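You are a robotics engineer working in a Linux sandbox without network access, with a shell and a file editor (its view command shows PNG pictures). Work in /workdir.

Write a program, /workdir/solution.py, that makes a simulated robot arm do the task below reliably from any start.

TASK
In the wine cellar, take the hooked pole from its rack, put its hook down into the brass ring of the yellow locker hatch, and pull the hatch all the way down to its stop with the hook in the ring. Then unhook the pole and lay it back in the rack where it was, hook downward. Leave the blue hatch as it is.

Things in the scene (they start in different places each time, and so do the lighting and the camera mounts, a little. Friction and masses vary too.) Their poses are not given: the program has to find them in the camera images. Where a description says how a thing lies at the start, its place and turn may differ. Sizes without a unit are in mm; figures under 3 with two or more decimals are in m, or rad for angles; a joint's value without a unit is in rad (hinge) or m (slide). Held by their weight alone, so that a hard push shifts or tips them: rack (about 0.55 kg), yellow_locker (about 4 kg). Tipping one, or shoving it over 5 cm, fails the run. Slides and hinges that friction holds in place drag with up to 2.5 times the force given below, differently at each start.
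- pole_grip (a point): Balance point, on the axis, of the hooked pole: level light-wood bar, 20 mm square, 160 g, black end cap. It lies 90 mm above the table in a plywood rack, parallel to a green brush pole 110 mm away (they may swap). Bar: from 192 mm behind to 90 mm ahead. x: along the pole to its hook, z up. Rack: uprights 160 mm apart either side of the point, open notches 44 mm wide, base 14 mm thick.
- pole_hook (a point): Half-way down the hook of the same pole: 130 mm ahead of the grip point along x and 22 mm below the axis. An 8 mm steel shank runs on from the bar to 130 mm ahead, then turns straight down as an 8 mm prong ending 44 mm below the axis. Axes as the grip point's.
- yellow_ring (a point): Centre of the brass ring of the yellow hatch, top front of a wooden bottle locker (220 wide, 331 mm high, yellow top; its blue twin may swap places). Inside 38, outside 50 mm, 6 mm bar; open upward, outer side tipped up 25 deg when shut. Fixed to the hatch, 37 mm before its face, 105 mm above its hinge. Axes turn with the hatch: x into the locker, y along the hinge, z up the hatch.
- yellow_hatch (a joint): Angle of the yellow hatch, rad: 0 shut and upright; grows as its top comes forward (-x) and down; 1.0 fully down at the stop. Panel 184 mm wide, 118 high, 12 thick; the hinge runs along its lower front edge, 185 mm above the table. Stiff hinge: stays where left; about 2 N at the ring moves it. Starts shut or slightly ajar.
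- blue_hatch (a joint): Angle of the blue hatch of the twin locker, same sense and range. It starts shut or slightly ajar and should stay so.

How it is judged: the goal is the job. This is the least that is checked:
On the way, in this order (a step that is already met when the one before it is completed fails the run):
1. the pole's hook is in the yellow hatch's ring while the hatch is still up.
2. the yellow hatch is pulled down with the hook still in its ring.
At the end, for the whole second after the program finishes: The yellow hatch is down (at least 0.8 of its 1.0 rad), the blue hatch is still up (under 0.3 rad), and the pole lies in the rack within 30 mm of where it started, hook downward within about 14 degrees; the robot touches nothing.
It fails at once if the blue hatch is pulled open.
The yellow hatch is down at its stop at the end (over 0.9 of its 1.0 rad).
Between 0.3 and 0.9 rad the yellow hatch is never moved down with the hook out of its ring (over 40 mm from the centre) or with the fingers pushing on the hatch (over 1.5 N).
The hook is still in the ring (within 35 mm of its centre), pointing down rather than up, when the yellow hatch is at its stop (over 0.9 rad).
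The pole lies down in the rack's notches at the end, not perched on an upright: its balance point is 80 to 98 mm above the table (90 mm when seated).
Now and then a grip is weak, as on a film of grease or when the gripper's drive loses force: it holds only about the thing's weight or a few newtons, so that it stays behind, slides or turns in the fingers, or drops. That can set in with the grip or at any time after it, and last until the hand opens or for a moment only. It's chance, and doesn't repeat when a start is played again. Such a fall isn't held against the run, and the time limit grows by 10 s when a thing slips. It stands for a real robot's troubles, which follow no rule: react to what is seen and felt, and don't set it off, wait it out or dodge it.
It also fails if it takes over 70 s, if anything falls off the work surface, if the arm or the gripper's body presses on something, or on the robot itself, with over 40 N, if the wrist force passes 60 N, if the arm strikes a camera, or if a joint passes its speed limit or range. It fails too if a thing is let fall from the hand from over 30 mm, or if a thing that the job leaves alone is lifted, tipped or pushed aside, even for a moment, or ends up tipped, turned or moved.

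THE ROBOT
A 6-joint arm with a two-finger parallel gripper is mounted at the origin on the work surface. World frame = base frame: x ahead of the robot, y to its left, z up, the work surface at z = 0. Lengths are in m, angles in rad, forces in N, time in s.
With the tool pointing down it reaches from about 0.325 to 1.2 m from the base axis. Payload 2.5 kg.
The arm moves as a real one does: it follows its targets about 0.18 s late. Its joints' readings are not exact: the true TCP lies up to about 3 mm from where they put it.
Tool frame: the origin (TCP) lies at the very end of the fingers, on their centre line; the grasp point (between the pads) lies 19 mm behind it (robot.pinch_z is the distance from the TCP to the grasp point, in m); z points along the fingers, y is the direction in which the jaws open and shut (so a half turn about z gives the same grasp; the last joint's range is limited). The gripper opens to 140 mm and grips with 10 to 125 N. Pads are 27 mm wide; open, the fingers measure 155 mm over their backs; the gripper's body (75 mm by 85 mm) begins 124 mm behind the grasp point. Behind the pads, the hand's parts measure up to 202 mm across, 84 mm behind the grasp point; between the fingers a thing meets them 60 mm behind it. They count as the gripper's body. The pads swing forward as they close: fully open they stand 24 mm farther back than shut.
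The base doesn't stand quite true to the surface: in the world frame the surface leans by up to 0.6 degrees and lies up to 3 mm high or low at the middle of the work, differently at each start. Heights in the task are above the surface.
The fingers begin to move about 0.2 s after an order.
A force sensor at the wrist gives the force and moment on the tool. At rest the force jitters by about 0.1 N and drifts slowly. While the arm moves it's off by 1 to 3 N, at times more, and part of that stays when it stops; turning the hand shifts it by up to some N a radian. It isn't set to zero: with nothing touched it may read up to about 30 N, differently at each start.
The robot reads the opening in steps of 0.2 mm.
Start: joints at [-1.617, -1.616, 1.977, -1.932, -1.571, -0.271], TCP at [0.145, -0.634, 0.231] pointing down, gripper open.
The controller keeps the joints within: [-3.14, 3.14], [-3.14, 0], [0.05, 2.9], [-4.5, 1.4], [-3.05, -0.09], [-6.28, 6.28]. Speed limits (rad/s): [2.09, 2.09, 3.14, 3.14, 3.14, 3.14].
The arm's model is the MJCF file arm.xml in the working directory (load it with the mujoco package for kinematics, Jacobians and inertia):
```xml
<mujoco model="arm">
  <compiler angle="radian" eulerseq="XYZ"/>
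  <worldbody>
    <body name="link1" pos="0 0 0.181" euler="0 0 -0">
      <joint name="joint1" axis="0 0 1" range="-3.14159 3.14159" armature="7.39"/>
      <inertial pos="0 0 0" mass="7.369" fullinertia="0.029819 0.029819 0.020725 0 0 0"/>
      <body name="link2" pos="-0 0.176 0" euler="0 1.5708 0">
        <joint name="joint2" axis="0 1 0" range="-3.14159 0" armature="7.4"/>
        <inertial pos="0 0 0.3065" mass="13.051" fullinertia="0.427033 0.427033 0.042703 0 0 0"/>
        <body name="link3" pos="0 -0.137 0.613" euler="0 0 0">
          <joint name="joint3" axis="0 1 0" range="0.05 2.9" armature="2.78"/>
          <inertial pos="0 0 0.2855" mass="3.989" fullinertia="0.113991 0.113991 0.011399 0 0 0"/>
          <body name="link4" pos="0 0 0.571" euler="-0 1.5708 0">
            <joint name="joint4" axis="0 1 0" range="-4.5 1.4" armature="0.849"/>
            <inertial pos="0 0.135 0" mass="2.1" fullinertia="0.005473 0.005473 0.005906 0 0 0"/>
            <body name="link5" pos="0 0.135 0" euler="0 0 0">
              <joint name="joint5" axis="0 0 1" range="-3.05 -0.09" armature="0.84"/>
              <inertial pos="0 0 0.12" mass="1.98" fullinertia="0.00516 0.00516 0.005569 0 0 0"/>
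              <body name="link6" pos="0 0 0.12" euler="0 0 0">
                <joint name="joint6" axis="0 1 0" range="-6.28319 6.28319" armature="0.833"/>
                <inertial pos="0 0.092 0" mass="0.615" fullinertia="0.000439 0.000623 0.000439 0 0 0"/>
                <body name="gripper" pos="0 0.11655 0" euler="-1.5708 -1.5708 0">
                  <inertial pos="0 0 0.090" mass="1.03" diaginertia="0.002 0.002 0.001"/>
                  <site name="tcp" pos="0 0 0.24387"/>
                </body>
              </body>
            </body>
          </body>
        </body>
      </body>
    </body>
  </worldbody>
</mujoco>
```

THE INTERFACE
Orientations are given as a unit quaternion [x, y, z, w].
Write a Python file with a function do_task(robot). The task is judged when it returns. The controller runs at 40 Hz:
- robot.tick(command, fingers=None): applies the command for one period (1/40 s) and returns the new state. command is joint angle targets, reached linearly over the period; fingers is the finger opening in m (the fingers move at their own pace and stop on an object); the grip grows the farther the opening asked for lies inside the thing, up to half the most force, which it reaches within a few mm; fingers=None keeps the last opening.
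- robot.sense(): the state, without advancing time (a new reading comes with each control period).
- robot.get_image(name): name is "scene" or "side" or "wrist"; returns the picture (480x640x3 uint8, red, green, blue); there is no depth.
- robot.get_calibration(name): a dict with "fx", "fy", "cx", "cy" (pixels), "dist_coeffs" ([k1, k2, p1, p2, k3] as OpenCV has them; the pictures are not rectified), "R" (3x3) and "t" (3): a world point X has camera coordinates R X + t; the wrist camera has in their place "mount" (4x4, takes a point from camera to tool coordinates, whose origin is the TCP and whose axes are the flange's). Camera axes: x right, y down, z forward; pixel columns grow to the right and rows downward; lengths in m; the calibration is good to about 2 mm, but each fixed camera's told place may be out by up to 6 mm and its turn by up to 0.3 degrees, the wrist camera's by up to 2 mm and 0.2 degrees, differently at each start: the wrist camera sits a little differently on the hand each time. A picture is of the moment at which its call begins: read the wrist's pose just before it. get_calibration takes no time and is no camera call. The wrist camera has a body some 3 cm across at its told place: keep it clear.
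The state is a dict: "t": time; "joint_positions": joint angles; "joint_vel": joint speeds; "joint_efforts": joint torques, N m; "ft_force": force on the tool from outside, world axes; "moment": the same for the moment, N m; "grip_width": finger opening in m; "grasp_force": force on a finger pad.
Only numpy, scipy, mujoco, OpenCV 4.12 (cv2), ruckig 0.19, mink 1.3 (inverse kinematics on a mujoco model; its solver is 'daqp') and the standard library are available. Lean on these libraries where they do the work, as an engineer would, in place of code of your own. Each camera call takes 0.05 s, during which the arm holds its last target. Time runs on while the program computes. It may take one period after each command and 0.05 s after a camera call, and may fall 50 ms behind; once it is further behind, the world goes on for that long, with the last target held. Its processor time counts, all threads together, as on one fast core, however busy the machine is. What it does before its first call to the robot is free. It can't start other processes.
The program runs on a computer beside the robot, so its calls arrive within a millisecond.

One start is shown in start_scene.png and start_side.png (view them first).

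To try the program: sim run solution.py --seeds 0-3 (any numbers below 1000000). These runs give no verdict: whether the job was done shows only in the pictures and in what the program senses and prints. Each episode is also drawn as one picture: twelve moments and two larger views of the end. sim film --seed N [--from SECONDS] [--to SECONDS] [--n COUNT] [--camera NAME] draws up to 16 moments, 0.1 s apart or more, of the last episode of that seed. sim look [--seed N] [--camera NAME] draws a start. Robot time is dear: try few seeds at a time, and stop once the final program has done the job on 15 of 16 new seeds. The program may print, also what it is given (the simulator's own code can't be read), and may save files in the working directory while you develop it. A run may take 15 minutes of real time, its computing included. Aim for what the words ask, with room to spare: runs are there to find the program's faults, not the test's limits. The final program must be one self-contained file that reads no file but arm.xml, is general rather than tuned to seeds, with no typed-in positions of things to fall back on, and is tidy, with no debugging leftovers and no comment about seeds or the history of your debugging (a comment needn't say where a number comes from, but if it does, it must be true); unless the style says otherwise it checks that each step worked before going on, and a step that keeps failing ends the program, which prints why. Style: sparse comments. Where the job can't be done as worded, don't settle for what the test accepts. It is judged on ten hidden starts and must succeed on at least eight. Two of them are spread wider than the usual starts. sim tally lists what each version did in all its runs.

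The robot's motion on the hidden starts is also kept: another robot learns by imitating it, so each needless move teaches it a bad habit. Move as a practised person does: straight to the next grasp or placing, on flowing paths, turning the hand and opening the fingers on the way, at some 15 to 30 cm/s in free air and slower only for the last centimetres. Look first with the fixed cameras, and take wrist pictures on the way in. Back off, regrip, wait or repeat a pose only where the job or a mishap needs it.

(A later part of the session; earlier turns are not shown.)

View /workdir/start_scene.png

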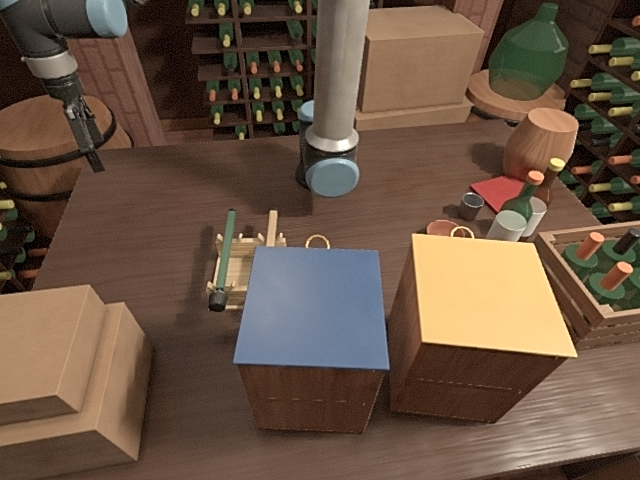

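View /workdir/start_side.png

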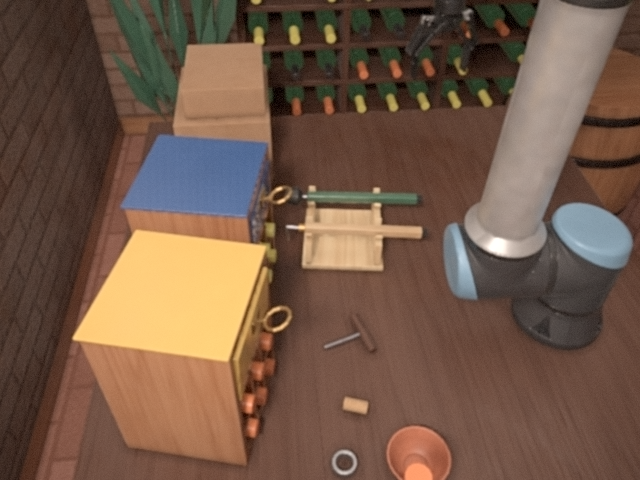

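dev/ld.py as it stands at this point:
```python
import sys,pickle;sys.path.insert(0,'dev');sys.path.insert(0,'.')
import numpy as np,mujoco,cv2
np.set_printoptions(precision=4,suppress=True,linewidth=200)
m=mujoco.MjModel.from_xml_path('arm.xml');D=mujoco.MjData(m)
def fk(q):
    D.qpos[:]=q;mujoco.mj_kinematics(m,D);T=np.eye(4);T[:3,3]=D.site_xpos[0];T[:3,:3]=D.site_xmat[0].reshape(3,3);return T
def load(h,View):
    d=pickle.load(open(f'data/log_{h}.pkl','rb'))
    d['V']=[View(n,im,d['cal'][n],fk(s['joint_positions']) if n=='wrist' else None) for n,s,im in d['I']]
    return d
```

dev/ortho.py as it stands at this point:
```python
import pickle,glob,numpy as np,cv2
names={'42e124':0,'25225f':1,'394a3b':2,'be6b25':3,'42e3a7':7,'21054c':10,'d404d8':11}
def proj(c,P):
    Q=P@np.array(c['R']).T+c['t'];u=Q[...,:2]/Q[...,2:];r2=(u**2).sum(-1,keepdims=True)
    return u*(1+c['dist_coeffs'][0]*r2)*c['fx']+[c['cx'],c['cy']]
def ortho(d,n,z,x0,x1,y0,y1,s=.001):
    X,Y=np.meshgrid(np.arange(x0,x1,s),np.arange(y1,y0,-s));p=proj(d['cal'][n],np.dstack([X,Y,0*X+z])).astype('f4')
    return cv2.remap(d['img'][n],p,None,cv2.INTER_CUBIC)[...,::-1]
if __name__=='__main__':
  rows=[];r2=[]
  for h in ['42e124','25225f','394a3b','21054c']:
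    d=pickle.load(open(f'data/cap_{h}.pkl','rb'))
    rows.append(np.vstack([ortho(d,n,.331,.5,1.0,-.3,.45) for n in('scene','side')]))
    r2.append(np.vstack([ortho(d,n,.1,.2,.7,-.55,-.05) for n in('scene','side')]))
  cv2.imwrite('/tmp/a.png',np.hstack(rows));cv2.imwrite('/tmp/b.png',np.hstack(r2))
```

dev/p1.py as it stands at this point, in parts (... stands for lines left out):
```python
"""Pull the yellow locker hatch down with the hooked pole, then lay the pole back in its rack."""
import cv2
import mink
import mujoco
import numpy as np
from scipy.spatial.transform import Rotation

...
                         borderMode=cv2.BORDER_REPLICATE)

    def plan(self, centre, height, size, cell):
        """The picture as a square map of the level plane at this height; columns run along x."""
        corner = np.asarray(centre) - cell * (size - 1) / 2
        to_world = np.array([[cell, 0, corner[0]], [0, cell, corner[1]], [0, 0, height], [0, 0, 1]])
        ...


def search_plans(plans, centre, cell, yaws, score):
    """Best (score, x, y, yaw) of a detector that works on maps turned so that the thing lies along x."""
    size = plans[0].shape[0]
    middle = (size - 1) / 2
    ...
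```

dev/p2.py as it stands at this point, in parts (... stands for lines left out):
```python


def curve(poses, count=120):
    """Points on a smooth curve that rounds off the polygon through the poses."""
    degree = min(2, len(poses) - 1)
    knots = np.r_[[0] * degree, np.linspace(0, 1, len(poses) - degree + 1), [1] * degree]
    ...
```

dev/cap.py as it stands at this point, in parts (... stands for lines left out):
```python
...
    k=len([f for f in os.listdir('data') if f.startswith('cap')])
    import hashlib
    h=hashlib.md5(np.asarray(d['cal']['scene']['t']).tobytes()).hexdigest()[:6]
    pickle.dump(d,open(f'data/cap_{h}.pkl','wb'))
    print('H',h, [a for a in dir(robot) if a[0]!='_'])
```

```bash
cd /workdir; cat > solution.py <<'E'
"""Pull the yellow locker hatch down with the hooked pole, then lay the pole back in its rack.

A pose is (x, y, z, yaw, pitch, roll). The hand's pose is that of the TCP, with z from the fingers
toward the wrist and x toward the wrist camera, so that a hand pointing down has no pitch or roll.
"""
import cv2
import mink
import mujoco
import numpy as np
from scipy.interpolate import BSpline
from scipy.ndimage import uniform_filter1d
from scipy.optimize import least_squares
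from scipy.spatial.transform import Rotation

cv2.setNumThreads(1)

DT = 1 / 40
UP = np.array([0.0, 0.0, 1.0, 0.0, 0.0, 0.0])
HAND_TO_TOOL = np.diag([1.0, -1.0, -1.0, 1.0])
ARM_OFFSET, SHOULDER_HEIGHT, SHOULDER_RADIUS, LEAST_REACH = 0.174, 0.181, 0.085, 0.32
OPEN, SHUT = 0.05, 0.0

# Pole frame: origin at the balance point, x toward the hook, z up.
WOOD_BACK, WOOD_FRONT, BAR_HALF = -0.178, 0.090, 0.010
FERRULE_FRONT, FERRULE_RADIUS = 0.104, 0.009
HOOK_X, PRONG_LENGTH, STEEL_RADIUS = 0.130, 0.044, 0.004
RACK_HEIGHT, BRUSH_OFFSET = 0.090, 0.110
GRIP_AHEAD, GRIP_DEPTH = 0.006, 0.025

# Locker frame: origin on the table under the middle of its top, x into the locker.
TOP_HALF, TOP_HEIGHT = 0.113, 0.331
HINGE = np.array([-0.110, 0.0, 0.185])
RING_CENTRE = np.array([-0.037, 0.0, 0.105])
RING_RADIUS, RING_BAR_RADIUS, RING_TILT = 0.0215, 0.003, np.radians(25)
HATCH_STOP = 1.0


class Failure(Exception):
    """The job cannot go on."""


class Slipped(Exception):
    """The pole has moved in the fingers."""


class Lost(Exception):
    """The fingers hold nothing."""


# ---------------------------------------------------------------- geometry

def frame(pose):
    T = np.eye(4)
    T[:3, :3] = Rotation.from_euler("ZYX", pose[3:6]).as_matrix()
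    T[:3, 3] = pose[:3]
    return T


def pose_of(T):
    return np.r_[T[:3, 3], Rotation.from_matrix(T[:3, :3]).as_euler("ZYX")]


def apply(T, points):
    return np.asarray(points) @ T[:3, :3].T + T[:3, 3]


def distance(a, b):
    return np.linalg.norm(a[:3] - b[:3])


def locker_frame(locker):
    """A locker is (x, y, z, yaw, hatch angle)."""
    return frame([*locker[:4], 0, 0])


def hatch_frame(locker):
    return locker_frame(locker) @ frame([*HINGE, 0, -locker[4], 0])


def ring_frame(locker):
    return hatch_frame(locker) @ frame([*RING_CENTRE, 0, RING_TILT, 0])


def opened(locker, angle):
    return np.r_[locker[:4], angle]


def hooked_pole(locker, yaw, gap, lift):
    """The level pole with its prong `gap` inside, and its shank `lift` above, the ring's outer bar."""
    touch = RING_BAR_RADIUS + STEEL_RADIUS
    bar = apply(ring_frame(locker), [-RING_RADIUS, 0, 0])
    bend = bar + locker_frame(locker)[:3, :3] @ [touch + gap, 0, touch + lift]
    return np.r_[bend - HOOK_X * np.array([np.cos(yaw), np.sin(yaw), 0]), yaw, 0, 0]


def grip_pose(ahead, lean):
    """The pole's pose in a hand that takes it `ahead` of its balance point, leaning toward its tail."""
    return pose_of(np.linalg.inv(frame([ahead, 0, 0, 0, -lean, 0]) @ frame(-GRIP_DEPTH * UP)))


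def hand_for(pole, held):
    return pose_of(frame(pole) @ np.linalg.inv(frame(held)))


# ---------------------------------------------------------------- vision

class View:
    """An undistorted picture and the camera that took it."""

    def __init__(self, image, K, extrinsic):
        self.image, self.K, self.extrinsic = image, K, extrinsic
        self.P = K @ extrinsic[:3]
        self.position = np.linalg.inv(extrinsic)[:3, 3]

    def relative_to(self, T):
        return View(self.image, self.K, self.extrinsic @ T)

    def project(self, points):
        h = points @ self.P[:, :3].T + self.P[:, 3]
        return h[..., :2] / np.maximum(h[..., 2:], 1e-3)

    def contains(self, pixels):
        return np.all((pixels > 3) & (pixels < np.array(self.image.shape[1::-1]) - 4), axis=-1)

    def sample(self, pixels):
        return cv2.remap(self.image, pixels.astype(np.float32), None, cv2.INTER_LINEAR,
                         borderMode=cv2.BORDER_REPLICATE)

    def plan(self, centre, height, size, cell):
        """The picture as a square map of the level plane at this height; columns run along x."""
        corner = np.asarray(centre) - cell * (size - 1) / 2
        to_world = np.array([[cell, 0, corner[0]], [0, cell, corner[1]], [0, 0, height], [0, 0, 1]])
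        return cv2.warpPerspective(self.image, self.P @ to_world, (size, size),
                                   flags=cv2.INTER_LINEAR | cv2.WARP_INVERSE_MAP)


class Camera:
    def __init__(self, calibration):
        self.calibration = c = calibration
        self.K = np.array([[c["fx"], 0, c["cx"]], [0, c["fy"], c["cy"]], [0, 0, 1]])
        self.maps = cv2.initUndistortRectifyMap(self.K, np.asarray(c["dist_coeffs"]), None, self.K,
                                                (640, 480), cv2.CV_16SC2)

    def view(self, picture, hand):
        c = self.calibration
        if "mount" in c:
            extrinsic = np.linalg.inv(frame(hand) @ HAND_TO_TOOL @ np.asarray(c["mount"]))
        else:
            extrinsic = np.vstack([np.c_[c["R"], c["t"]], [0, 0, 0, 1]])
        image = cv2.remap(picture, *self.maps, cv2.INTER_LINEAR, borderMode=cv2.BORDER_REPLICATE)
        return View(image.astype(np.float32), self.K, extrinsic)


def search_plans(plans, centre, cell, yaws, score):
    """Best (score, x, y, yaw) of a detector that works on maps turned so that the thing lies along x."""
    size = plans[0].shape[0]
    middle = (size - 1) / 2
    best = (-np.inf,)
    for yaw in yaws:
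        M = cv2.getRotationMatrix2D((middle, middle), np.degrees(yaw), 1)
        _, value, _, where = cv2.minMaxLoc(score([cv2.warpAffine(p, M, (size, size)) for p in plans]))
        if value > best[0]:
            best = (value, *(centre + cell * (cv2.invertAffineTransform(M) @ [*where, 1] - middle)), yaw)
    return best


def shifted(image, dx, dy):
    return np.roll(image, (-round(dy), -round(dx)), (0, 1))


def fit_edges(views, outline, start, sigma, reaches, response):
    """Adjust an outline's parameters until it lies on edges, sought within each of `reaches` pixels in turn.

    outline(x, view) gives points and their clockwise tangents; parameters with no sigma stay fixed.
    Returns the parameters and, for each point, whether an edge lies on it.
    """
    x, sigma = np.array(start, float), np.asarray(sigma, float)
    free = np.flatnonzero(sigma)
    slopes = [np.stack([view.project(outline(x + 0.01 * nudge, view)[0]) - view.project(outline(x, view)[0])
                        for nudge in np.diag(sigma)[free]], axis=-1) / 0.01 for view in views]
    for reach in reaches:
        steps = np.arange(-reach - 2.0, reach + 3)
        rows, offsets, seen = [], [], []
        for view, slope in zip(views, slopes):
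            points, tangents = outline(x, view)
            pixels = view.project(points)
            normal = (view.project(points + 1e-3 * tangents) - pixels)[:, ::-1] * [1, -1]
            normal /= np.linalg.norm(normal, axis=1, keepdims=True) + 1e-9
            strength = response(view.sample(pixels[:, None] + steps[:, None] * normal[:, None]))
            k = 2 + np.argmax(strength[:, 2:-2] * (1 - 0.3 * (steps[2:-2] / reach) ** 2), axis=1)
            a, b, c = (strength[np.arange(len(k)), k + d] for d in (-1, 0, 1))
            offsets.append(steps[k] + np.clip(0.5 * (c - a) / np.maximum(2 * b - a - c, 1e-6), -0.5, 0.5))
            seen.append(np.clip(b, 0, 1) * view.contains(pixels))
            rows.append(np.einsum("ni,nij->nj", normal, slope))
        J, offsets, seen = np.vstack(rows), np.concatenate(offsets), np.concatenate(seen)
        drift, step = (x - start)[free] / sigma[free], np.zeros(len(free))
        for scale in np.geomspace(reach, max(0.8, reach / 6), 6):
            weighted = J.T * seen / (1 + ((offsets - J @ step) / scale) ** 2) ** 2
            step = np.linalg.solve(weighted @ J + np.eye(len(free)), weighted @ offsets - drift)
        x[free] += step * sigma[free]
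    return x, (np.abs(offsets - J @ step) < 1.2) & (seen > 0.5)


def colour_edge(profiles):
    return np.linalg.norm(np.gradient(profiles, axis=1), axis=2) / 12


def bright_inside(profiles):
    slope = np.gradient(profiles, axis=1).mean(axis=2)
    return np.maximum(-slope, 0.3 * slope) / 8


def tube_outline(centres, tangents, radius, eye):
    out = np.cross(eye - centres, tangents)
    out *= radius / np.linalg.norm(out, axis=1, keepdims=True)
    return np.vstack([centres + out, centres - out]), np.vstack([tangents, -tangents])


def top_outline(locker, view):
    s = np.linspace(-0.9, 0.9, 16)
    side = np.c_[np.ones_like(s), s]
    xy = TOP_HALF * np.vstack([side, -side, side[:, ::-1] * [-1, 1], side[:, ::-1] * [1, -1]])
    tangents = np.repeat([[0, -1, 0], [0, 1, 0], [1, 0, 0], [-1, 0, 0]], len(s), axis=0)
    T = locker_frame(locker)
    return apply(T, np.c_[xy, np.full(len(xy), TOP_HEIGHT)]), tangents @ T[:3, :3].T


def ring_circle(locker):
    T, a = ring_frame(locker), np.linspace(0, 2 * np.pi, 32, endpoint=False)
    return apply(T, RING_RADIUS * np.c_[np.cos(a), np.sin(a), 0 * a]), np.c_[-np.sin(a), np.cos(a), 0 * a] @ T[:3, :3].T


def ring_outline(locker, view):
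    return tube_outline(*ring_circle(locker), RING_BAR_RADIUS, view.position)


def pole_outline(pose, view):
    T = frame(pose)
    eye = (view.position - T[:3, 3]) @ T[:3, :3]
    ex, ey, ez = np.eye(3)
    corners = BAR_HALF * np.array([ey + ez, ey - ez, -ey - ez, ez - ey])
    bearing = np.cross(corners, eye)[:, 0] / (eye[1:] @ eye[1:] - corners @ eye)
    along = np.linspace(WOOD_BACK + 0.006, WOOD_FRONT - 0.004, 32)[:, None] * ex
    facing = ez * np.sign(eye[2]) if abs(eye[2]) > abs(eye[1]) else ey * np.sign(eye[1])
    across = np.cross(facing, ex)
    end = BAR_HALF * facing + np.linspace(-0.6, 0.6, 6)[:, None] * BAR_HALF * across
    ray = eye - HOOK_X * ex
    beyond = np.cross(np.cross(ray, ex), ray)
    tip = HOOK_X * ex + STEEL_RADIUS * beyond / np.linalg.norm(beyond)
    parts = [(along + corners[np.argmax(bearing)], ex), (along + corners[np.argmin(bearing)], -ex),
             (end + WOOD_BACK * ex, across), (end + WOOD_FRONT * ex, -across),
             (np.tile(FERRULE_FRONT * ex + FERRULE_RADIUS * facing, (2, 1)), -across),
             (np.tile(tip, (3, 1)), np.cross(ex, ray) / np.linalg.norm(ray)),
             tube_outline(np.linspace(0.109, 0.127, 4)[:, None] * ex, np.tile(ex, (4, 1)), STEEL_RADIUS, eye)]
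    tangents = np.vstack([np.broadcast_to(t, p.shape) for p, t in parts])
    return apply(T, np.vstack([p for p, _ in parts])), tangents @ T[:3, :3].T


def grid(half, step):
    x, y = np.meshgrid(*[np.arange(-half, half + 1e-9, step)] * 2)
    return np.c_[x.ravel(), y.ravel(), np.zeros(x.size)]


def ring_evidence(view, locker, shifts):
    """How much of a bright hoop there is at the ring's place, for each of the given shifts of it."""
    circle, tangents = ring_circle(locker)
    pixels = view.project(circle)
    normal = (view.project(circle + 1e-3 * tangents) - pixels)[:, ::-1] * [1, -1]
    normal /= np.linalg.norm(normal, axis=1, keepdims=True)
    normal *= 1.0 + 1.3 * RING_BAR_RADIUS * view.K[0, 0] / np.linalg.norm(circle[0] - view.position)
    centres = view.project(circle + shifts[:, None])
    on, out, inside = (view.sample(centres + k * normal) @ np.float32([0.6, 0.7, -0.3]) for k in (0, 1, -1))
    return (np.clip(on - np.maximum(out, inside), -10, 40) * view.contains(centres)).mean(axis=1) / 40


def find_locker(views, colour):
    """A locker from the fixed cameras: its coloured top gives the place, its ring the front and the hatch."""
    centre, cell, size = np.array([0.7, 0.0]), 0.008, 170
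    tint = np.float32({"yellow": [0, 1, -1], "blue": [-1.5, 0, 1.5]}[colour])
    tinted = sum(np.clip(v.plan(centre, TOP_HEIGHT, size, cell) @ tint - 30, 0, 50) for v in views) / (50 * len(views))
    side = round(2 * TOP_HALF / cell) | 1

    def square(maps):
        return 2 * cv2.blur(maps[0], (side - 2, side - 2)) - cv2.blur(maps[0], (side + 6, side + 6))

    value, x, y, yaw = search_plans([tinted], centre, cell, np.radians(np.arange(-45, 45, 4)), square)
    if value < 0.25:
        raise Failure(f"the {colour} locker is not to be seen")
    fits = [fit_edges([v], top_outline, [x, y, 0, yaw], [0.01, 0.01, 0.004, 0.05], (9, 5, 3, 2), colour_edge)
            for v in views]
    choices = [np.array([0, 0, 0, turn, angle]) for turn in (-np.pi / 2, 0, np.pi / 2)
               for angle in np.arange(0, 0.3, 0.015) if np.cos(yaw + turn - np.arctan2(y, x)) > 0.3]
    front = max(choices, key=lambda choice: sum(
        ring_evidence(v, np.r_[top, 0] + choice, grid(0.0015, 0.0015)).max() for v, (top, _) in zip(views, fits)))
    top = np.average([top for top, _ in fits], axis=0, weights=[on.mean() ** 2 + 1e-3 for _, on in fits])
    return np.r_[top, 0] + front


def find_ring(view, locker, angles, spread):
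    """The locker corrected from a wrist picture of its ring, or None; its hatch is near one of the angles."""
    shifts = grid(spread, 0.002)
    scores = np.array([ring_evidence(view, opened(locker, angle), shifts) for angle in angles])
    i, j = np.unravel_index(np.argmax(scores), scores.shape)
    if scores[i, j] < 0.3:
        return None
    if len(angles) == 1:
        start, sigma = locker + np.r_[shifts[j], 0, 0], [0.004, 0.004, 0.002, 0, 0]
        return fit_edges([view], ring_outline, start, sigma, (4, 2), bright_inside)[0]
    start, sigma = opened(locker, angles[i]) + np.r_[shifts[j], 0, 0], [0.002, 0.002, 0, 0, 0.05]
    return fit_edges([view], ring_outline, start, sigma, (4, 2, 2), bright_inside)[0]


def find_racked_pole(views):
    """The pole from the fixed cameras: a light stripe with a dark end beside a green stripe."""
    centre, cell, size = np.array([0.45, -0.15]), 0.005, 210
    plans = [v.plan(centre, RACK_HEIGHT + BAR_HALF / 2, size, cell) for v in views]
    light = [np.log(np.minimum(p[..., 0], 1.3 * p[..., 1]) + 20) - 2 * np.clip(p[..., 1] / (p[..., 0] + 1) - 0.95, 0, 1)
             for p in plans]
    green = sum(np.clip((p[..., 1] - p[..., 0]) / (p[..., 1] + 20), 0, 0.1) for p in plans) / 0.1

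    def beside_brush(maps):
        brush = cv2.blur(maps[-1], (41, 3))
        brush = shifted(brush - np.maximum(shifted(brush, 0, 7), shifted(brush, 0, -7)), 24, 0)
        apart = BRUSH_OFFSET / cell
        return sum(map(light_stripe, maps[:-1])) + np.maximum(shifted(brush, 0, apart), shifted(brush, 0, -apart))

    value, x, y, yaw = search_plans([*light, green], centre, cell, np.radians(np.arange(-78, 80, 3)), beside_brush)
    if value < 0.6:
        raise Failure("the pole is not to be seen in its rack")
    pole = [x - WOOD_BACK * np.cos(yaw), y - WOOD_BACK * np.sin(yaw), RACK_HEIGHT, yaw, 0, 0]
    return fit_edges(views, pole_outline, pole, [0.005, 0.005, 0, 0.03, 0, 0], (4, 2), bright_inside)[0]


def light_stripe(light):
    """For each cell of a 5 mm map, how well the pole's wood would fit if it began there and ran along x."""
    piece, spot = cv2.blur(light, (7, 3)), cv2.blur(light, (3, 3))
    ridge = np.clip(piece - np.maximum(shifted(piece, 0, 5), shifted(piece, 0, -5)), -0.1, 0.4)
    end = np.clip(shifted(spot, 2, 0) - shifted(spot, -2, 0), -0.1, 0.6)
    tail = np.minimum(shifted(cv2.blur(ridge, (13, 1)), 10, 0), end)
    return cv2.dilate(tail + shifted(cv2.blur(ridge, (49, 1)), 28, 0), np.ones((2, 2)))


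# ---------------------------------------------------------------- paths

HAND_BALLS = np.array(
    [[0, side * y, z, r] for side in (-1, 1)
     for y, z, r in ((0.022, 0.015, 0.016), (0.025, 0.05, 0.018), (0.04, 0.085, 0.022), (0.045, 0.125, 0.024))]
    + [[0, 0, z, 0.047] for z in (0.165, 0.2, 0.24)] + [[0, 0, 0.3, 0.058], [0, 0, 0.36, 0.06], [0.081, 0, 0.225, 0.022]])
POLE_BALLS = np.array([[x, 0, 0, 0.013] for x in np.linspace(-0.18, 0.09, 10)]
                      + [[HOOK_X, 0, -z, STEEL_RADIUS] for z in (0, PRONG_LENGTH / 2, PRONG_LENGTH)])


def body_balls(held=None):
    if held is None:
        return HAND_BALLS
    return np.vstack([HAND_BALLS, np.c_[apply(frame(held), POLE_BALLS[:, :3]), POLE_BALLS[:, 3]]])


def box(T, centre, half):
    return np.linalg.inv(T @ frame([*centre, 0, 0, 0])), np.array(half)


def locker_boxes(locker):
    return [box(locker_frame(locker), [0, 0, TOP_HEIGHT / 2], [TOP_HALF, TOP_HALF, TOP_HEIGHT / 2]),
            box(locker_frame(locker), [-0.12, 0, 0.085], [0.015, 0.1, 0.085]),
            box(hatch_frame(locker), [0.006, 0, 0.059], [0.006, 0.092, 0.059]),
            box(ring_frame(locker), [0.006, 0, 0], [0.031, 0.025, 0.003])]


def clearance(hands, balls, boxes):
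    """For each hand pose, the least room between the balls and the boxes, the arm's shoulder and its inner reach."""
    hands = np.atleast_2d(hands)
    R = Rotation.from_euler("ZYX", hands[:, 3:]).as_matrix()
    centres = hands[:, None, :3] + balls[:, :3] @ R.transpose(0, 2, 1)
    wrist = hands[:, :3] + 0.36 * R[:, :, 2]
    reach = np.hypot(wrist[:, 0], wrist[:, 1])
    swing = np.arctan2(wrist[:, 1], wrist[:, 0]) - np.arcsin(np.minimum(ARM_OFFSET / reach, 1))
    axis = np.c_[-np.sin(swing), np.cos(swing)][:, None]
    flat = centres[..., :2] - axis * np.clip((centres[..., :2] * axis).sum(-1, keepdims=True), 0, 0.2)
    room = np.linalg.norm(flat, axis=-1) - SHOULDER_RADIUS
    for inverse, half in boxes:
        outside = np.abs(apply(inverse, centres)) - half
        room = np.minimum(room, np.linalg.norm(np.maximum(outside, 0), axis=-1) + np.minimum(outside.max(axis=-1), 0))
    return np.minimum((room - balls[:, 3]).min(axis=1), reach - LEAST_REACH)


def curve(poses, count=150):
    """Points on a smooth curve that rounds off the polygon through the poses."""
    degree = min(2, len(poses) - 1)
    knots = np.r_[[0] * degree, np.linspace(0, 1, len(poses) - degree + 1), [1] * degree]
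    return BSpline(knots, np.array(poses), degree)(np.linspace(0, 1, count))


def route(first, last, balls, boxes, margin=0.03):
    """A short clear curve that leaves through the poses `first` and arrives through the poses `last`."""
    straight = np.linspace(first[-1], last[0], 4)[1:3]
    ends = np.array([np.mean(first[-2:], axis=0), np.mean(last[:2], axis=0)])
    end_room = np.minimum(clearance(ends, balls, boxes), margin)

    def through(offsets, count):
        return curve([*first, *(straight + np.c_[offsets.reshape(2, 3), np.zeros((2, 3))]), *last], count)

    def cost(offsets):
        path = through(offsets, 48)
        away = np.linalg.norm(path[:, None, :3] - ends[:, :3], axis=2)
        wanted = np.minimum((end_room + 0.2 * away).min(axis=1), margin)
        bends = np.diff(np.vstack([np.zeros(3), offsets.reshape(2, 3), np.zeros(3)]), axis=0)
        return np.r_[bends.ravel(), 12 * np.maximum(wanted - clearance(path, balls, boxes), 0)]

    best = None
    for start in ([0, 0, 0], [-0.05, 0, 0.15], [0, -0.1, 0.05]):
        result = least_squares(cost, np.tile(start, 2) + 1e-3, x_scale=0.05, ftol=0.03, max_nfev=10)
        if best is None or result.cost < best.cost:
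            best = result
        if best.fun[9:].max() < 12 * 0.008:
            break
    return through(best.x, 200)


def timed(path, speed=0.28, leave=(), arrive=(), acceleration=0.7):
    """One pose per tick along the path; `leave` and `arrive` list (distance, speed) limits from its ends."""
    steps = np.diff(path, axis=0) * [1, 1, 1, 0.15, 0.15, 0.15]
    ds = np.linalg.norm(steps, axis=1) + 1e-7
    s = np.r_[0, np.cumsum(ds)]
    bend = np.linalg.norm(np.diff(steps / ds[:, None], axis=0), axis=1) / ds[1:]
    v = np.minimum(speed, np.r_[0, np.sqrt(acceleration / (bend + 1e-6)), 0])
    for from_end, limits in ((s, leave), (s[-1] - s, arrive)):
        for within, limit in limits:
            v = np.where(from_end < within, np.minimum(v, limit), v)
    v = np.sqrt(np.min(v ** 2 + 2 * acceleration * np.abs(s - s[:, None]), axis=1))
    t = np.r_[0, np.cumsum(2 * ds / (v[1:] + v[:-1]))]
    ticks = np.arange(-2 * DT, t[-1] + 3 * DT, DT)
    return uniform_filter1d(np.stack([np.interp(ticks, t, p) for p in path.T], axis=1), 5, axis=0, mode="nearest")


# ---------------------------------------------------------------- arm

class Arm:
    """Plays tracks of hand poses, with pictures and corrections on the way."""

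    def __init__(self, robot):
        model = mujoco.MjModel.from_xml_path("arm.xml")
        self.commanded, self.measured = mink.Configuration(model), mink.Configuration(model)
        self.task = mink.FrameTask("tcp", "site", position_cost=1.0, orientation_cost=0.3)
        self.limits = [mink.ConfigurationLimit(model), mink.VelocityLimit(model, {f"joint{i + 1}": 1.6 for i in range(6)})]
        self.robot = robot
        self.cameras = {name: Camera(robot.get_calibration(name)) for name in ("scene", "side", "wrist")}
        self.state = robot.sense()
        self.commanded.update(np.array(self.state["joint_positions"]))
        self.forces = [np.array(self.state["ft_force"])]
        self.fingers = None
        self.hold(self.hand())

    @property
    def target(self):
        return self.track[self.index].copy()

    def hand(self):
        self.measured.update(np.array(self.state["joint_positions"]))
        return pose_of(self.measured.get_transform_frame_to_world("tcp", "site").as_matrix() @ HAND_TO_TOOL)

    def force(self, ticks=2):
        return np.mean(self.forces[-ticks:], axis=0)

    def hold(self, pose):
        self.track, self.index = pose[None], 0

    def tick(self, advance=1):
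        self.index = min(self.index + advance, len(self.track) - 1)
        self.task.set_target(mink.SE3.from_matrix(frame(self.target) @ HAND_TO_TOOL))
        for _ in range(max(advance, 2)):
            velocity = mink.solve_ik(self.commanded, [self.task], DT, "daqp", damping=1e-6, limits=self.limits)
            self.commanded.integrate_inplace(velocity, DT)
        self.state = self.robot.tick(self.commanded.q, self.fingers)
        self.forces.append(np.array(self.state["ft_force"]))

    def wait(self, seconds):
        for _ in range(round(seconds / DT)):
            self.tick()

    def follow(self, track, settle=0.0):
        """Yields after each tick along the track."""
        self.track, self.index = np.vstack([track, np.repeat(track[-1:], round(settle / DT), axis=0)]), 0
        while self.index < len(self.track) - 1:
            self.tick()
            yield

    def steer(self, goal):
        """Bend what is left of the track so that it ends at the goal."""
        rest = self.track[self.index:]
        blend = np.clip(np.arange(1, len(rest) + 1) / min(len(rest), 14), 0, 1)
        rest += (blend ** 2 * (3 - 2 * blend))[:, None] * (goal - rest[-1])

    def look(self, name):
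        # The target stands still for two ticks, so it leads by one before and catches up by one after.
        if self.index < len(self.track) - 4:
            self.tick(advance=2)
            self.index += 1
        self.state = self.robot.sense()
        return self.cameras[name].view(self.robot.get_image(name), self.hand())


# ---------------------------------------------------------------- the job

class Job:
    def __init__(self, robot):
        self.arm = Arm(robot)
        views = self.look_round()
        self.locker, self.twin = find_locker(views, "yellow"), find_locker(views, "blue")
        self.seat = find_racked_pole(views)
        self.pole = self.seat.copy()
        self.grip, self.pull_yaw = self.choose_grip()
        self.ring_seen = self.hatch_down = False
        self.held = self.held_bias = self.seated_hand = None

    def look_round(self):
        return [self.arm.look("scene"), self.arm.look("side")]

    def obstacles(self):
        rack = box(frame(self.seat), [-0.02, 0, -0.03], [0.175, 0.155, 0.055])
        return [*locker_boxes(self.locker), *locker_boxes(self.twin), rack]

    def choose_grip(self):
        """The plainest grip and pulling direction that leave room, also at the rack once the hatch is down."""
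        boxes = locker_boxes(opened(self.locker, HATCH_STOP)) + locker_boxes(self.locker) + locker_boxes(self.twin)
        options = []
        for ahead, lean in ((GRIP_AHEAD, 0), (GRIP_AHEAD, 0.15), (0, 0.3), (0, 0.45), (-0.025, 0.45), (-0.025, 0.6)):
            grip = grip_pose(ahead, lean)
            at_rack = clearance(hand_for(self.seat, grip) + np.outer([0, 0.04], UP), HAND_BALLS, boxes).min()
            turns = np.linspace(-0.6, 0.6, 13)
            hands = [hand_for(hooked_pole(opened(self.locker, HATCH_STOP), self.locker[3] + turn, 0, 0), grip)
                     for turn in turns]
            at_ring = clearance(hands, body_balls(grip), locker_boxes(self.twin))
            k = np.argmax(np.minimum(at_ring, 0.025) - 0.01 * np.abs(turns))
            options.append((min(at_rack, at_ring[k]), grip, self.locker[3] + turns[k]))
            if options[-1][0] > 0.018:
                break
        return max(options, key=lambda option: option[0])[1:]

    def travel(self, track, settle=0.0, limit=15.0):
        """Follow a track, giving up if the hand runs into something."""
        calm = self.arm.force(6)
        for _ in self.arm.follow(track, settle):
            if np.linalg.norm(self.arm.force() - calm) > limit:
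                self.arm.hold(self.arm.hand())
                raise Failure("the hand ran into something")
            yield

    def pick(self):
        arm = self.arm
        arm.fingers = OPEN
        goal = hand_for(self.pole, self.grip)
        back = np.r_[frame(goal)[:3, 2], 0, 0, 0]
        if distance(arm.target, goal) > 0.15:
            path = route([arm.target], [goal + 0.15 * back, goal + 0.06 * back, goal], HAND_BALLS, self.obstacles())
        else:
            path = curve([arm.target, goal + 0.5 * distance(arm.target, goal) * back, goal])
        views, looks, seen = [], [0.15, 0.10], False
        for _ in self.travel(timed(path, arrive=[(0.1, 0.18), (0.012, 0.06)]), settle=0.05):
            if looks and distance(arm.hand(), goal) < looks[0]:
                looks.pop(0)
                views.append(arm.look("wrist"))
                pole, on = fit_edges(views, pole_outline, self.pole, [0.006, 0.006, 0.004, 0.03, 0, 0],
                                     (4, 2) if seen else (14, 7, 3, 2), bright_inside)
                print('pick', pole, pole - self.pole, on.mean())
                if on.mean() > 0.25:
                    self.pole, seen = pole, True
                    arm.steer(hand_for(pole, self.grip))
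        arm.fingers = SHUT
        for _ in range(round(1.0 / DT)):
            arm.tick()
            if arm.state["grip_width"] < 2.3 * BAR_HALF:
                break
        arm.wait(0.1)
        if not 1.4 * BAR_HALF < arm.state["grip_width"] < 2.3 * BAR_HALF:
            raise Lost

        # The picture is surer across and along the pole, the approach about its height and pitch.
        view = arm.look("wrist")
        expected = pose_of(np.linalg.inv(frame(arm.hand())) @ frame(self.pole))
        self.held, self.held_bias = self.grip, np.zeros(6)
        measured, support = self.measure_held([view], self.grip, (12, 5, 2))
        self.held = np.where([True, True, False, True, False, False], measured, expected * [1, 1, 1, 1, 1, 0])
        self.held_bias = measured - self.held
        self.held_support = support
        print('held', self.held, self.held_bias, support, arm.state["grip_width"], arm.state["grasp_force"])
        if self.seated_hand is None:
            self.seat = pose_of(frame(arm.hand()) @ frame(self.held))
            self.seated_hand = arm.hand()

    def measure_held(self, views, start, reaches):
        hand = frame(self.arm.hand())
        pose, on = fit_edges([v.relative_to(hand) for v in views], pole_outline, start + self.held_bias,
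                             [0.01, 0.002, 0.008, 0.004, 0.08, 0], reaches, bright_inside)
        return pose - self.held_bias, on.sum()

    def check_grip(self, view):
        held, support = self.measure_held([view], self.held, (8, 4, 2))
        ends = [[HOOK_X, 0, 0], [0, 0, 0]]
        moved = np.abs(apply(frame(held), ends) - apply(frame(self.held), ends))
        print(f"  {self.arm.state['t']:.2f}", (moved * 1e3).round(1)[:, ::2].ravel(), support)
        if moved[:, 0].max() > 0.003 or moved[:, 2].max() > 0.007 or support < 0.55 * self.held_support:
            raise Slipped

    def carry(self, track, settle=0.0, period=0.5):
        """Follow a track with the pole, watching the grip."""
        arm = self.arm
        looked = arm.state["t"]
        for _ in self.travel(track, settle):
            if arm.state["grip_width"] < BAR_HALF:
                raise Lost
            if arm.state["t"] - looked > period and arm.index < len(arm.track) - 8:
                self.check_grip(arm.look("wrist"))
                looked = arm.state["t"]
            yield

    def remeasure_grip(self):
        """After a slip, stop and find how the pole now lies in the fingers."""
        arm = self.arm
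        arm.hold(arm.target)
        arm.wait(0.15)
        view = arm.look("wrist")
        if arm.state["grip_width"] < BAR_HALF:
            raise Lost
        starts = [self.held + [slide, 0, 0, 0, pitch, 0] for slide in (0, 0.012, -0.012, 0.026, -0.026, 0.042)
                  for pitch in (0, 0.2, -0.2, 0.45, -0.45)]
        best = (None, -1)
        for start in starts:
            best = max(best, self.measure_held([view], start, (14, 6, 3, 2)), key=lambda fit: fit[1])
            if best[1] > 0.9 * self.held_support:
                break
        self.held = best[0]
        print('remeasured', best)

    def pole_now(self):
        return pose_of(frame(self.arm.hand()) @ frame(self.held))

    def hand_at_ring(self, angle, gap, lift):
        """The hand that puts the hook there, however the pole is pitched in the fingers."""
        pole = hooked_pole(opened(self.locker, angle), self.pull_yaw, gap, lift)
        hand = hand_for(pole, self.grip)
        hand[:3] += apply(frame(pole), [HOOK_X, 0, 0]) - apply(frame(hand) @ frame(self.held), [HOOK_X, 0, 0])
        return hand

    def ring_gap(self):
        """Where the prong passes in and out: mid-ring, or nearer its outer bar once the panel overhangs it."""
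        return np.interp(self.locker[4], [0.5, 0.9], [0.012, 0.007])

    def reach_ring(self):
        arm = self.arm
        hover = self.hand_at_ring(self.locker[4], self.ring_gap(), 0.068)
        start = arm.target
        if distance(start, hover) > 0.08:
            path = route([start, start + 0.03 * UP, start + 0.09 * UP], [hover + 0.025 * UP, hover],
                         body_balls(self.held), self.obstacles())
        else:
            path = curve([start, hover])
        for _ in self.carry(timed(path, leave=[(0.015, 0.08)])):
            pass
        view = arm.look("wrist")
        self.check_grip(view)
        if self.ring_seen:
            locker = find_ring(view, self.locker, np.arange(0, HATCH_STOP + 0.04, 0.03), 0.004)
        else:
            locker = find_ring(view, self.locker, self.locker[4:], 0.018)
        if locker is None:
            raise Failure("the yellow hatch's ring is not where the fixed cameras saw it")
        print('ring', locker, locker - self.locker)
        self.locker, self.ring_seen = locker, True

    def pull(self):
        """Lower the hook into the ring, draw it back with the prong, then press it down with the shank."""
        arm = self.arm
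        first, gap = self.locker[4], self.ring_gap()
        angles = np.linspace(first, HATCH_STOP + 0.08, 24)
        arc = np.array([self.hand_at_ring(a, np.interp(a, [0.4, 0.7], [0, 0.006]), np.interp(a, [0.15, 0.4], [0.008, 0]))
                        for a in angles])
        way_in = [arm.target, self.hand_at_ring(first, gap, 0.05), self.hand_at_ring(first, gap, 0.025),
                  self.hand_at_ring(first, gap, 0.008)]
        path = curve([*way_in, *arc], 400)
        arc_length = np.linalg.norm(np.diff(arc[:, :3], axis=0), axis=1).sum()
        track = timed(path, speed=0.12, arrive=[(arc_length + 0.015, 0.06), (0.017, 0.013)])
        calm, drag = arm.force(4), []
        try:
            for _ in self.carry(track, settle=0.2, period=0.2):
                self.locker[4] = np.interp(-arm.hand()[2], -arc[:, 2], angles)
                push = (arm.force() - calm)[2]
                if self.locker[4] < 0.88:
                    drag.append(push)
                elif push > max(np.median(drag[-10:] or [0]), 0) + 4:
                    print('stop', self.locker[4], push, np.median(drag[-10:]))
                    break
        finally:
            arm.hold(arm.hand())

    def way_out(self):
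        """Poses that ease the hook off the ring's bar and lift it clear."""
        angle = min(self.locker[4], HATCH_STOP)
        eased = self.hand_at_ring(angle, self.ring_gap(), 0.012)
        return [self.arm.target, eased, eased + 0.035 * UP, eased + 0.075 * UP]

    def check_hatch(self, view):
        locker = find_ring(view, self.locker, np.arange(0.4, HATCH_STOP + 0.1, 0.03), 0.002)
        print('hatch', locker)
        if locker is not None:
            self.locker[4] = min(locker[4], HATCH_STOP)
        return locker is not None and locker[4] > 0.93

    def track_to_rack(self, first, steady):
        goal = hand_for(self.seat, self.held) + (0.0008 if steady else -0.004) * UP
        if np.linalg.norm((first[-1] - goal)[:2]) < 0.03:
            path = curve([first[0], goal + 0.5 * max(first[0][2] - goal[2], 0) * UP, goal], 100)
        else:
            path = route(first, [goal + 0.1 * UP, goal + 0.04 * UP, goal + 0.01 * UP, goal],
                         body_balls(self.held), self.obstacles())
        slow = (0.004, 0.015) if steady else (0.014, 0.012)
        return timed(path, leave=[(0.045, 0.12)], arrive=[(0.025, 0.08), slow])

    def lay_down(self, hooked, steady):
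        """Take the pole to the rack; returns False instead if a pull turns out to have left the hatch short."""
        arm = self.arm
        to_check = hooked and steady
        for _ in range(8):
            first = self.way_out() if hooked else [arm.target]
            track = self.track_to_rack(first, steady)
            calm = None
            try:
                for _ in self.carry(track, settle=0.15):
                    hand = arm.hand()
                    if hooked and hand[2] > first[1][2] + 0.045:
                        hooked = False
                        if to_check:
                            self.hatch_down = self.check_hatch(arm.look("wrist"))
                            if not self.hatch_down and steady:
                                arm.hold(arm.target)
                                return False
                    if calm is None and distance(hand, track[-1]) < 0.018:
                        calm = arm.force(8)
                    if calm is not None and (arm.force() - calm)[2] > 3:
                        arm.hold(hand)
                        break
                return True
            except Slipped:
                self.remeasure_grip()
                steady = False
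        raise Failure("the pole keeps slipping on the way to the rack")

    def release(self):
        """Open the fingers and draw back; returns whether the pole lies in its place."""
        arm = self.arm
        arm.fingers = OPEN
        for _ in range(round(0.6 / DT)):
            arm.tick()
            if arm.state["grip_width"] > 0.03:
                break
        start = arm.target
        for _ in self.travel(timed(curve([start, start + 0.075 * np.r_[frame(start)[:3, 2], 0, 0, 0]]), speed=0.2),
                             settle=0.1, limit=25):
            pass
        self.pole, on = fit_edges([arm.look("wrist")], pole_outline, self.seat, [0.008, 0.006, 0.003, 0.04, 0, 0],
                                  (18, 8, 4, 2), bright_inside)
        print('laid', self.pole - self.seat, on.mean())
        return on.mean() > 0.25 and distance(self.pole, self.seat) < 0.02 and abs((self.pole - self.seat)[2]) < 0.006

    def use_pole(self):
        """With the pole in hand: pull the hatch down if that is still to do, and bring the pole to the rack."""
        for _ in range(3):
            hooked = False
            try:
                if not self.hatch_down:
                    self.reach_ring()
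                    hooked = True
                    self.pull()
            except Slipped:
                print("The pole slipped in the fingers: taking it back to the rack for a new grip.")
                self.remeasure_grip()
                self.lay_down(hooked, steady=False)
                return
            if self.lay_down(hooked, steady=True):
                return
        raise Failure("the hatch does not come down to its stop")

    def run(self):
        for _ in range(4):
            try:
                self.pick()
                self.use_pole()
                in_place = self.release()
            except Lost:
                print("The pole is out of the fingers: looking for it.")
                self.arm.hold(self.arm.target)
                self.arm.wait(1.0)
                self.look_round(); self.arm.look("wrist")
                raise Failure("lost")
            if in_place and self.hatch_down:
                return
        raise Failure("the job is not done after four grips")


def do_task(robot):
    np.set_printoptions(precision=4, suppress=True)
    try:
        Job(robot).run()
    except Failure as reason:
        print(f"Stopped: {reason}.")
E
cat > dev/t4.py <<'E'
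import sys,time,glob;sys.path.insert(0,'dev')
from ld import *
from solution import *
import solution
from ortho import names
def views(d):
    C={n:Camera(c) for n,c in d['cal'].items()}
    return [C[n].view(im,pose_of(fk(s['joint_positions'])@HAND_TO_TOOL)) for n,s,im in d['I']]
if __name__=='__main__':
  for h,s in names.items():
    d=pickle.load(open(f'data/cap_{h}.pkl','rb'))
    V=[Camera(d['cal'][n]).view(d['img'][n],None) for n in('scene','side')]
    j=Job.__new__(Job);t=time.process_time()
    j.locker,j.twin=find_locker(V,'yellow'),find_locker(V,'blue');j.seat=find_racked_pole(V);t1=time.process_time()
    j.grip,j.pull_yaw=j.choose_grip();j.held=j.grip
    print(s,j.locker,j.twin,j.seat,'\n  ',j.grip,j.pull_yaw-j.locker[3],t1-t,time.process_time()-t1)
    class A: target=None
    j.arm=A
    g=hand_for(j.seat,j.grip);back=np.r_[frame(g)[:3,2],0,0,0]
    def rep(name,first,last,balls):
        t=time.process_time();p=route(first,last,balls,j.obstacles());t=time.process_time()-t
        c=clearance(p,balls,j.obstacles()[:-1]);c2=clearance(p,balls,j.obstacles())
        print('   ',name,f'cpu {t:.3f} len {np.linalg.norm(np.diff(p[:,:3],axis=0),axis=1).sum():.3f} direct {distance(p[0],p[-1]):.3f} T {len(timed(p))*DT:.2f} zmax {p[:,2].max():.3f}',(c[::12]*1e3).round().astype(int),(c2[::12]*1e3).round().astype(int))
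    rep('pick',[pose_of(fk(d['s']['joint_positions'])@HAND_TO_TOOL)],[g+.15*back,g+.06*back,g],HAND_BALLS)
    hv=j.hand_at_ring(j.locker[4],.012,.068)
    rep('ring',[g,g+.03*UP,g+.09*UP],[hv+.025*UP,hv],body_balls(j.held))
    j.locker[4]=1;A.target=j.hand_at_ring(1,.006,0)
    rep('back',j.way_out(),[g+.1*UP,g+.04*UP,g+.01*UP,g],body_balls(j.held))
  d=pickle.load(open('data/log_be6b25.pkl','rb'));V=views(d)
  for i,(n,s,im) in enumerate(d['I']):
    if n=='wrist' and 11<=i<=34:
        t=time.process_time()
        x,f=fit_edges([V[i].relative_to(fk(s['joint_positions'])@HAND_TO_TOOL)],pole_outline,[-.014,0,.028,0,0,0],[0.01, 0.002, 0.008, 0.004, 0.08, 0],(8,4,2),bright_inside);print(i,x*[1e3,1e3,1e3,57,57,1],apply(frame(x),[.13,0,0])*1e3,f.sum(),f[70:].astype(int),time.process_time()-t)
  L=np.array([0.6757,0.3008,0.0022,0.0908,.04])
  for i in (21,22,24): L2=find_ring(V[i],L,L[4:],.018);print(L2)
  print(find_ring(V[31],L2,np.arange(.4,1.1,.03),.002))
E
python dev/t4.py
```

```text
0 [ 0.7721 -0.1988  0.0036 -0.5579  0.285 ] [ 0.7667  0.1542  0.0048 -0.0618  0.135 ] [ 0.4342 -0.3588  0.09    0.2045  0.      0.    ] 
   [-0.006  0.     0.025  0.     0.     0.   ] 0.0 0.244035652 0.00912240200000003
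    pick cpu 0.066 len 0.535 direct 0.437 T 2.80 zmax 0.231 [330 302 281 266 257 250 245 243 239 204 176 154 139 130 124 122 122] [171 132 113 109 107 106 105 103 102 100  92  80  63  42  18  -7 -34]
    ring cpu 0.191 len 0.480 direct 0.422 T 2.48 zmax 0.344 [108 108 108 108 106  99  86  71  58  52  38  30  32  31  33  37  34] [-51 -33 -29 -19   0  19  40  62  58  52  38  30  32  31  33  37  34]
    back cpu 0.124 len 0.603 direct 0.365 T 2.98 zmax 0.330 [ -6   2  -3  -7   9   9  25  46  35  54  70  94 106 108 108 108 108] [ -6   2  -3  -7   9   9  25  46  35  54  70  47  10 -18 -29 -33 -45]
1 [ 0.6756  0.1522 -0.0002  0.2069  0.015 ] [ 0.8119 -0.1269 -0.0046  0.2397  0.15  ] [ 0.5008 -0.2409  0.09    0.0639  0.      0.    ] 
   [-0.006  0.     0.025  0.     0.     0.   ] 0.29999999999999993 0.225644022 0.006834991999999929
    pick cpu 0.074 len 0.662 direct 0.560 T 3.18 zmax 0.231 [330 288 258 238 226 220 216 216 185 153 130 115 103  92  73  57  45] [281 209 154 121 109 106 105 103 102 100  92  80  63  42  18  -7 -34]
    ring cpu 0.110 len 0.513 direct 0.423 T 2.43 zmax 0.363 [41 45 52 62 63 65 68 40 26 29 42 77 62 34 35 34 33] [-51 -33 -29 -19   0  24  52  40  26  29  42  77  62  34  35  34  33]
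    back cpu 0.126 len 0.531 direct 0.347 T 2.80 zmax 0.264 [ -6   2  -3  -7   9  14  22  25  56 108  78  77  64  62  51  45  42] [ -6   2  -3  -7   9  14  22  25  56  81  58  35   9 -18 -29 -33 -45]
2 [ 0.6879 -0.2208 -0.0004 -0.0344  0.105 ] [ 0.7186  0.1377  0.0017 -0.1157  0.09  ] [ 0.3333 -0.3559  0.09   -0.1457  0.      0.    ] 
   [-0.006  0.     0.025  0.     0.     0.   ] 0.0 0.27240564199999984 0.0069261970000003
    pick cpu 0.060 len 0.471 direct 0.377 T 2.50 zmax 0.231 [330 297 270 249 233 220 209 198 189 181 170 158 151 143 137 135 133] [175 141 119 109 107 106 105 103 102 100  92  80  63  42  18  -7 -34]
    ring cpu 0.079 len 0.418 direct 0.320 T 2.10 zmax 0.357 [101 101 101 101 101 101  99 103 101  92  80  66  52  50  42  42  36] [-51 -33 -29 -19   0  24  52  83 101  92  80  66  52  50  42  42  36]
    back cpu 0.076 len 0.348 direct 0.188 T 2.15 zmax 0.258 [ -6   2  -3  -7   9  13  16  20  20  25  47  73  94 101  88  80  74] [ -6   2  -3  -7   9  13  16  20  20  25  47  32   9 -18 -29 -33 -45]
3 [0.6757 0.3008 0.0024 0.0906 0.03  ] [ 0.719  -0.0246 -0.0006 -0.1591  0.075 ] [ 0.4481 -0.4414  0.09    0.1464  0.      0.    ] 
   [-0.006  0.     0.025  0.     0.     0.   ] 0.0 0.23132084100000005 0.005080009999999913
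    pick cpu 0.049 len 0.496 direct 0.401 T 2.68 zmax 0.231 [330 314 304 298 295 294 295 296 300 304 304 294 289 288 288 288 288] [156 127 112 109 107 106 105 103 102 100  92  80  63  42  18  -7 -34]
    ring cpu 0.078 len 0.859 direct 0.773 T 3.73 zmax 0.380 [288 288 288 288 284 264 229 169 105  44  28  40  59  60  41  37  34] [-51 -33 -29 -19   1  26  56  92 105  44  28  40  59  60  41  37  34]
    back cpu 0.090 len 0.896 direct 0.730 T 4.12 zmax 0.277 [ -6   2  -3  -7   9  12  18  30  40  58 119 234 283 288 288 288 288] [ -6   2  -3  -7   9  12  18  30  40  58  74  38  10 -18 -29 -33 -45]
7 [0.7897 0.2362 0.0054 0.2184 0.075 ] [ 0.7683 -0.0979  0.0023 -0.2492  0.045 ] [ 0.5164 -0.3814  0.09    0.4134  0.      0.    ] 
   [-0.006  0.     0.025  0.     0.     0.   ] 0.0 0.20448247200000003 0.0053212600000005494
    pick cpu 0.061 len 0.585 direct 0.484 T 3.03 zmax 0.231 [330 308 295 289 286 287 289 282 250 221 199 178 163 155 150 148 148] [244 187 145 119 108 106 105 103 102 100  92  80  63  42  18  -7 -34]
    ring cpu 0.200 len 0.691 direct 0.624 T 3.23 zmax 0.358 [140 140 140 140 136 117  82  44  32  50  38  33  68  65  27  32  34] [-51 -33 -29 -19  -1  14  27  38  32  50  38  33  68  65  27  32  34]
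    back cpu 0.120 len 0.785 direct 0.558 T 3.62 zmax 0.338 [ -6   2  -3  -7   9  14  42  78  36  48  43 103 136 140 140 140 140] [ -6   2  -3  -7   9  14  42  78  36  48  43  60  12 -18 -29 -33 -45]
10 [ 0.8076 -0.0476  0.0024  0.0379  0.165 ] [ 0.7647  0.2359  0.0036 -0.1579  0.15  ] [ 0.4745 -0.149   0.09    0.5975  0.      0.    ] 
   [-0.006  0.     0.025  0.     0.     0.   ] 0.0 0.29972586700000026 0.007911582000000195
    pick cpu 0.071 len 0.719 direct 0.615 T 3.50 zmax 0.231 [330 273 230 201 181 169 161 158 159 165 153 131 113  96  79  65  56] [330 262 198 152 122 108 105 103 102 100  92  80  63  42  18  -7 -34]
    ring cpu 0.080 len 0.390 direct 0.292 T 2.08 zmax 0.356 [54 57 62 70 82 84 78 56 49 54 54 48 42 37 40 41 35] [-51 -33 -29 -19   0  24  51  56  49  54  54  48  42  37  40  41  35]
    back cpu 0.088 len 0.390 direct 0.147 T 2.38 zmax 0.268 [-6  2 -3 -7  9 13 18 27 28 24 21  6 23 46 64 54 47] [ -6   2  -3  -7   9  13  18  27  28  24  21   6  10 -18 -29 -33 -45]
11 [ 0.6562 -0.1716  0.0031  0.1227  0.105 ] [ 0.6936  0.1135 -0.001   0.0431  0.09  ] [ 0.4269 -0.2908  0.09   -0.6419  0.      0.    ] 
   [-0.0059  0.      0.0259  0.      0.15    0.    ] 0.09999999999999996 0.2079826330000003 0.030298887999999913
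    pick cpu 0.065 len 0.574 direct 0.474 T 2.78 zmax 0.231 [330 282 243 214 193 177 163 146 111  78  54  39  27  26  36  46  45] [286 224 175 139 117 106 104 102 101  78  54  39  27  26  17  -8 -34]
    ring cpu 0.079 len 0.393 direct 0.296 T 2.12 zmax 0.361 [45 44 43 43 31 28 41 60 79 74 62 47 37 38 40 42 36] [-51 -33 -29 -19   0  24  41  60  79  74  62  47  37  38  40  42  36]
    back cpu 0.081 len 0.375 direct 0.182 T 2.45 zmax 0.267 [ -6   2  -3  -7   9  13  21  31  19  18  27   5  -5 -12  -2  -3   0] [ -6   2  -3  -7   9  13  21  31  19  18  27   5  -5 -18 -29 -33 -45]
11 [-14.6137   1.2644  26.8861   0.062    0.8172   0.    ] [115.3729   1.4058  25.0223] 39 [0 1 1 1 1 0 1 1 1 1 1 0 0 0 0 0 0 0 0] 0.006617691999999842
12 [-14.5855   1.264   26.8664   0.0568   0.737    0.    ] [115.4035   1.3936  25.1855] 41 [0 1 1 1 1 0 1 1 1 1 1 0 0 0 0 0 0 0 0] 0.006539148999999966
13 [-14.1684   1.1419  28.9193  -0.0379  -1.3826   0.    ] [115.7933   1.0555  32.0723] 37 [0 1 1 1 1 0 1 1 1 1 1 0 0 0 0 0 0 0 0] 0.0067396300000002185
14 [-14.0747   1.2027  27.9801  -0.0875  -1.7406   0.    ] [115.8646   1.0033  31.9492] 46 [0 1 1 1 1 0 1 1 1 1 1 1 1 1 1 0 0 0 1] 0.006202708000000001
15 [-14.0699   1.2265  28.494   -0.0441  -1.3891   0.    ] [115.8915   1.1258  31.6618] 45 [0 1 1 1 1 0 1 1 1 1 1 0 1 1 1 0 0 1 1] 0.006230996999999405
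16 [-14.1042   1.2121  28.0165  -0.083   -1.7768   0.    ] [115.8325   1.0229  32.0682] 44 [0 1 1 1 1 0 1 1 1 1 1 1 1 1 1 0 0 0 0] 0.0067369550000000444
17 [-14.0195   1.217   27.9871  -0.0396  -1.5828   0.    ] [115.9304   1.1267  31.5966] 48 [0 1 1 1 1 0 1 1 1 1 1 0 1 1 1 0 0 0 1] 0.006510762999999642
18 [-13.1278   1.1222  29.8008  -0.1101  -3.4126   0.    ] [116.6391   0.8714  37.5793] 44 [1 1 1 0 1 1 0 0 1 1 1 1 1 1 1 0 0 0 1] 0.006235356999999553
19 [-13.9721   1.2347  28.2079  -0.0052  -1.4692   0.    ] [115.9847   1.2228  31.5583] 50 [0 1 1 1 1 0 1 1 1 1 1 1 1 1 1 0 1 1 1] 0.006384215999999832
20 [-13.8861   1.2393  27.8153  -0.013   -1.6642   0.    ] [116.0585   1.2097  31.6104] 48 [0 1 1 1 1 0 1 1 1 1 1 1 1 1 1 0 0 0 0] 0.006753867999999663
21 [-13.877    1.2674  26.9382  -0.0125  -1.9644   0.    ] [116.0458   1.2389  31.4175] 49 [0 1 1 1 1 0 1 1 1 1 1 1 1 1 1 0 0 1 1] 0.006631871999999817
22 [-13.8986   1.2578  26.6407  -0.0223  -1.9232   0.    ] [116.0274   1.207   31.0262] 48 [0 1 1 1 1 0 1 1 1 1 1 1 0 1 1 1 0 0 1] 0.006220391000000269
23 [-13.7927   1.2448  26.4052  -0.0092  -1.9699   0.    ] [116.1297   1.2239  30.897 ] 50 [0 1 1 1 1 0 1 1 1 1 1 1 1 1 1 1 1 1 0] 0.006714194999999812
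24 [-13.7978   1.2237  26.569   -0.0225  -2.014    0.    ] [116.1211   1.1724  31.1613] 51 [0 1 1 1 1 0 1 1 1 1 1 1 1 1 1 1 1 1 1] 0.007983406000000137
27 [-13.7607   1.2515  26.0644  -0.0196  -2.2358   0.    ] [116.1393   1.2067  31.1622] 48 [0 1 1 1 1 0 1 1 1 1 1 1 1 0 1 1 1 0 1] 0.007102656999999901
28 [-13.8175   1.264   26.0234  -0.0452  -1.9705   0.    ] [116.1048   1.1609  30.5166] 51 [0 1 1 1 1 0 1 1 1 1 1 1 1 1 1 1 1 0 1] 0.006817212999999711
29 [-13.712    1.2403  26.185   -0.0741  -2.2726   0.    ] [116.1846   1.0715  31.3668] 50 [0 1 1 1 1 0 1 1 1 1 1 1 1 0 1 1 1 1 1] 0.006725430000000365
30 [-13.7165   1.2343  26.096   -0.0786  -2.2763   0.    ] [116.1798   1.0551  31.2862] 50 [0 1 1 1 1 0 1 1 1 1 1 1 1 0 1 1 1 0 1] 0.006917830999999985
31 [-13.7421   1.2468  26.4069  -0.0013  -1.9785   0.    ] [116.1796   1.2438  30.9184] 50 [0 1 1 1 1 0 1 1 1 1 1 1 0 1 1 1 1 1 0] 0.006741274999999547
34 [-14.0982   1.2587  28.6314  -0.0642  -1.4463   0.    ] [115.8599   1.1125  31.9296] 39 [0 1 1 1 1 0 1 1 1 1 1 0 0 0 0 0 0 0 0] 0.006492910000000407
[0.6744 0.3032 0.0016 0.0908 0.04  ]
[0.6748 0.301  0.0012 0.0908 0.04  ]
[0.6747 0.3008 0.0015 0.0908 0.04  ]
[0.6755 0.3013 0.0015 0.0908 0.7244]
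```

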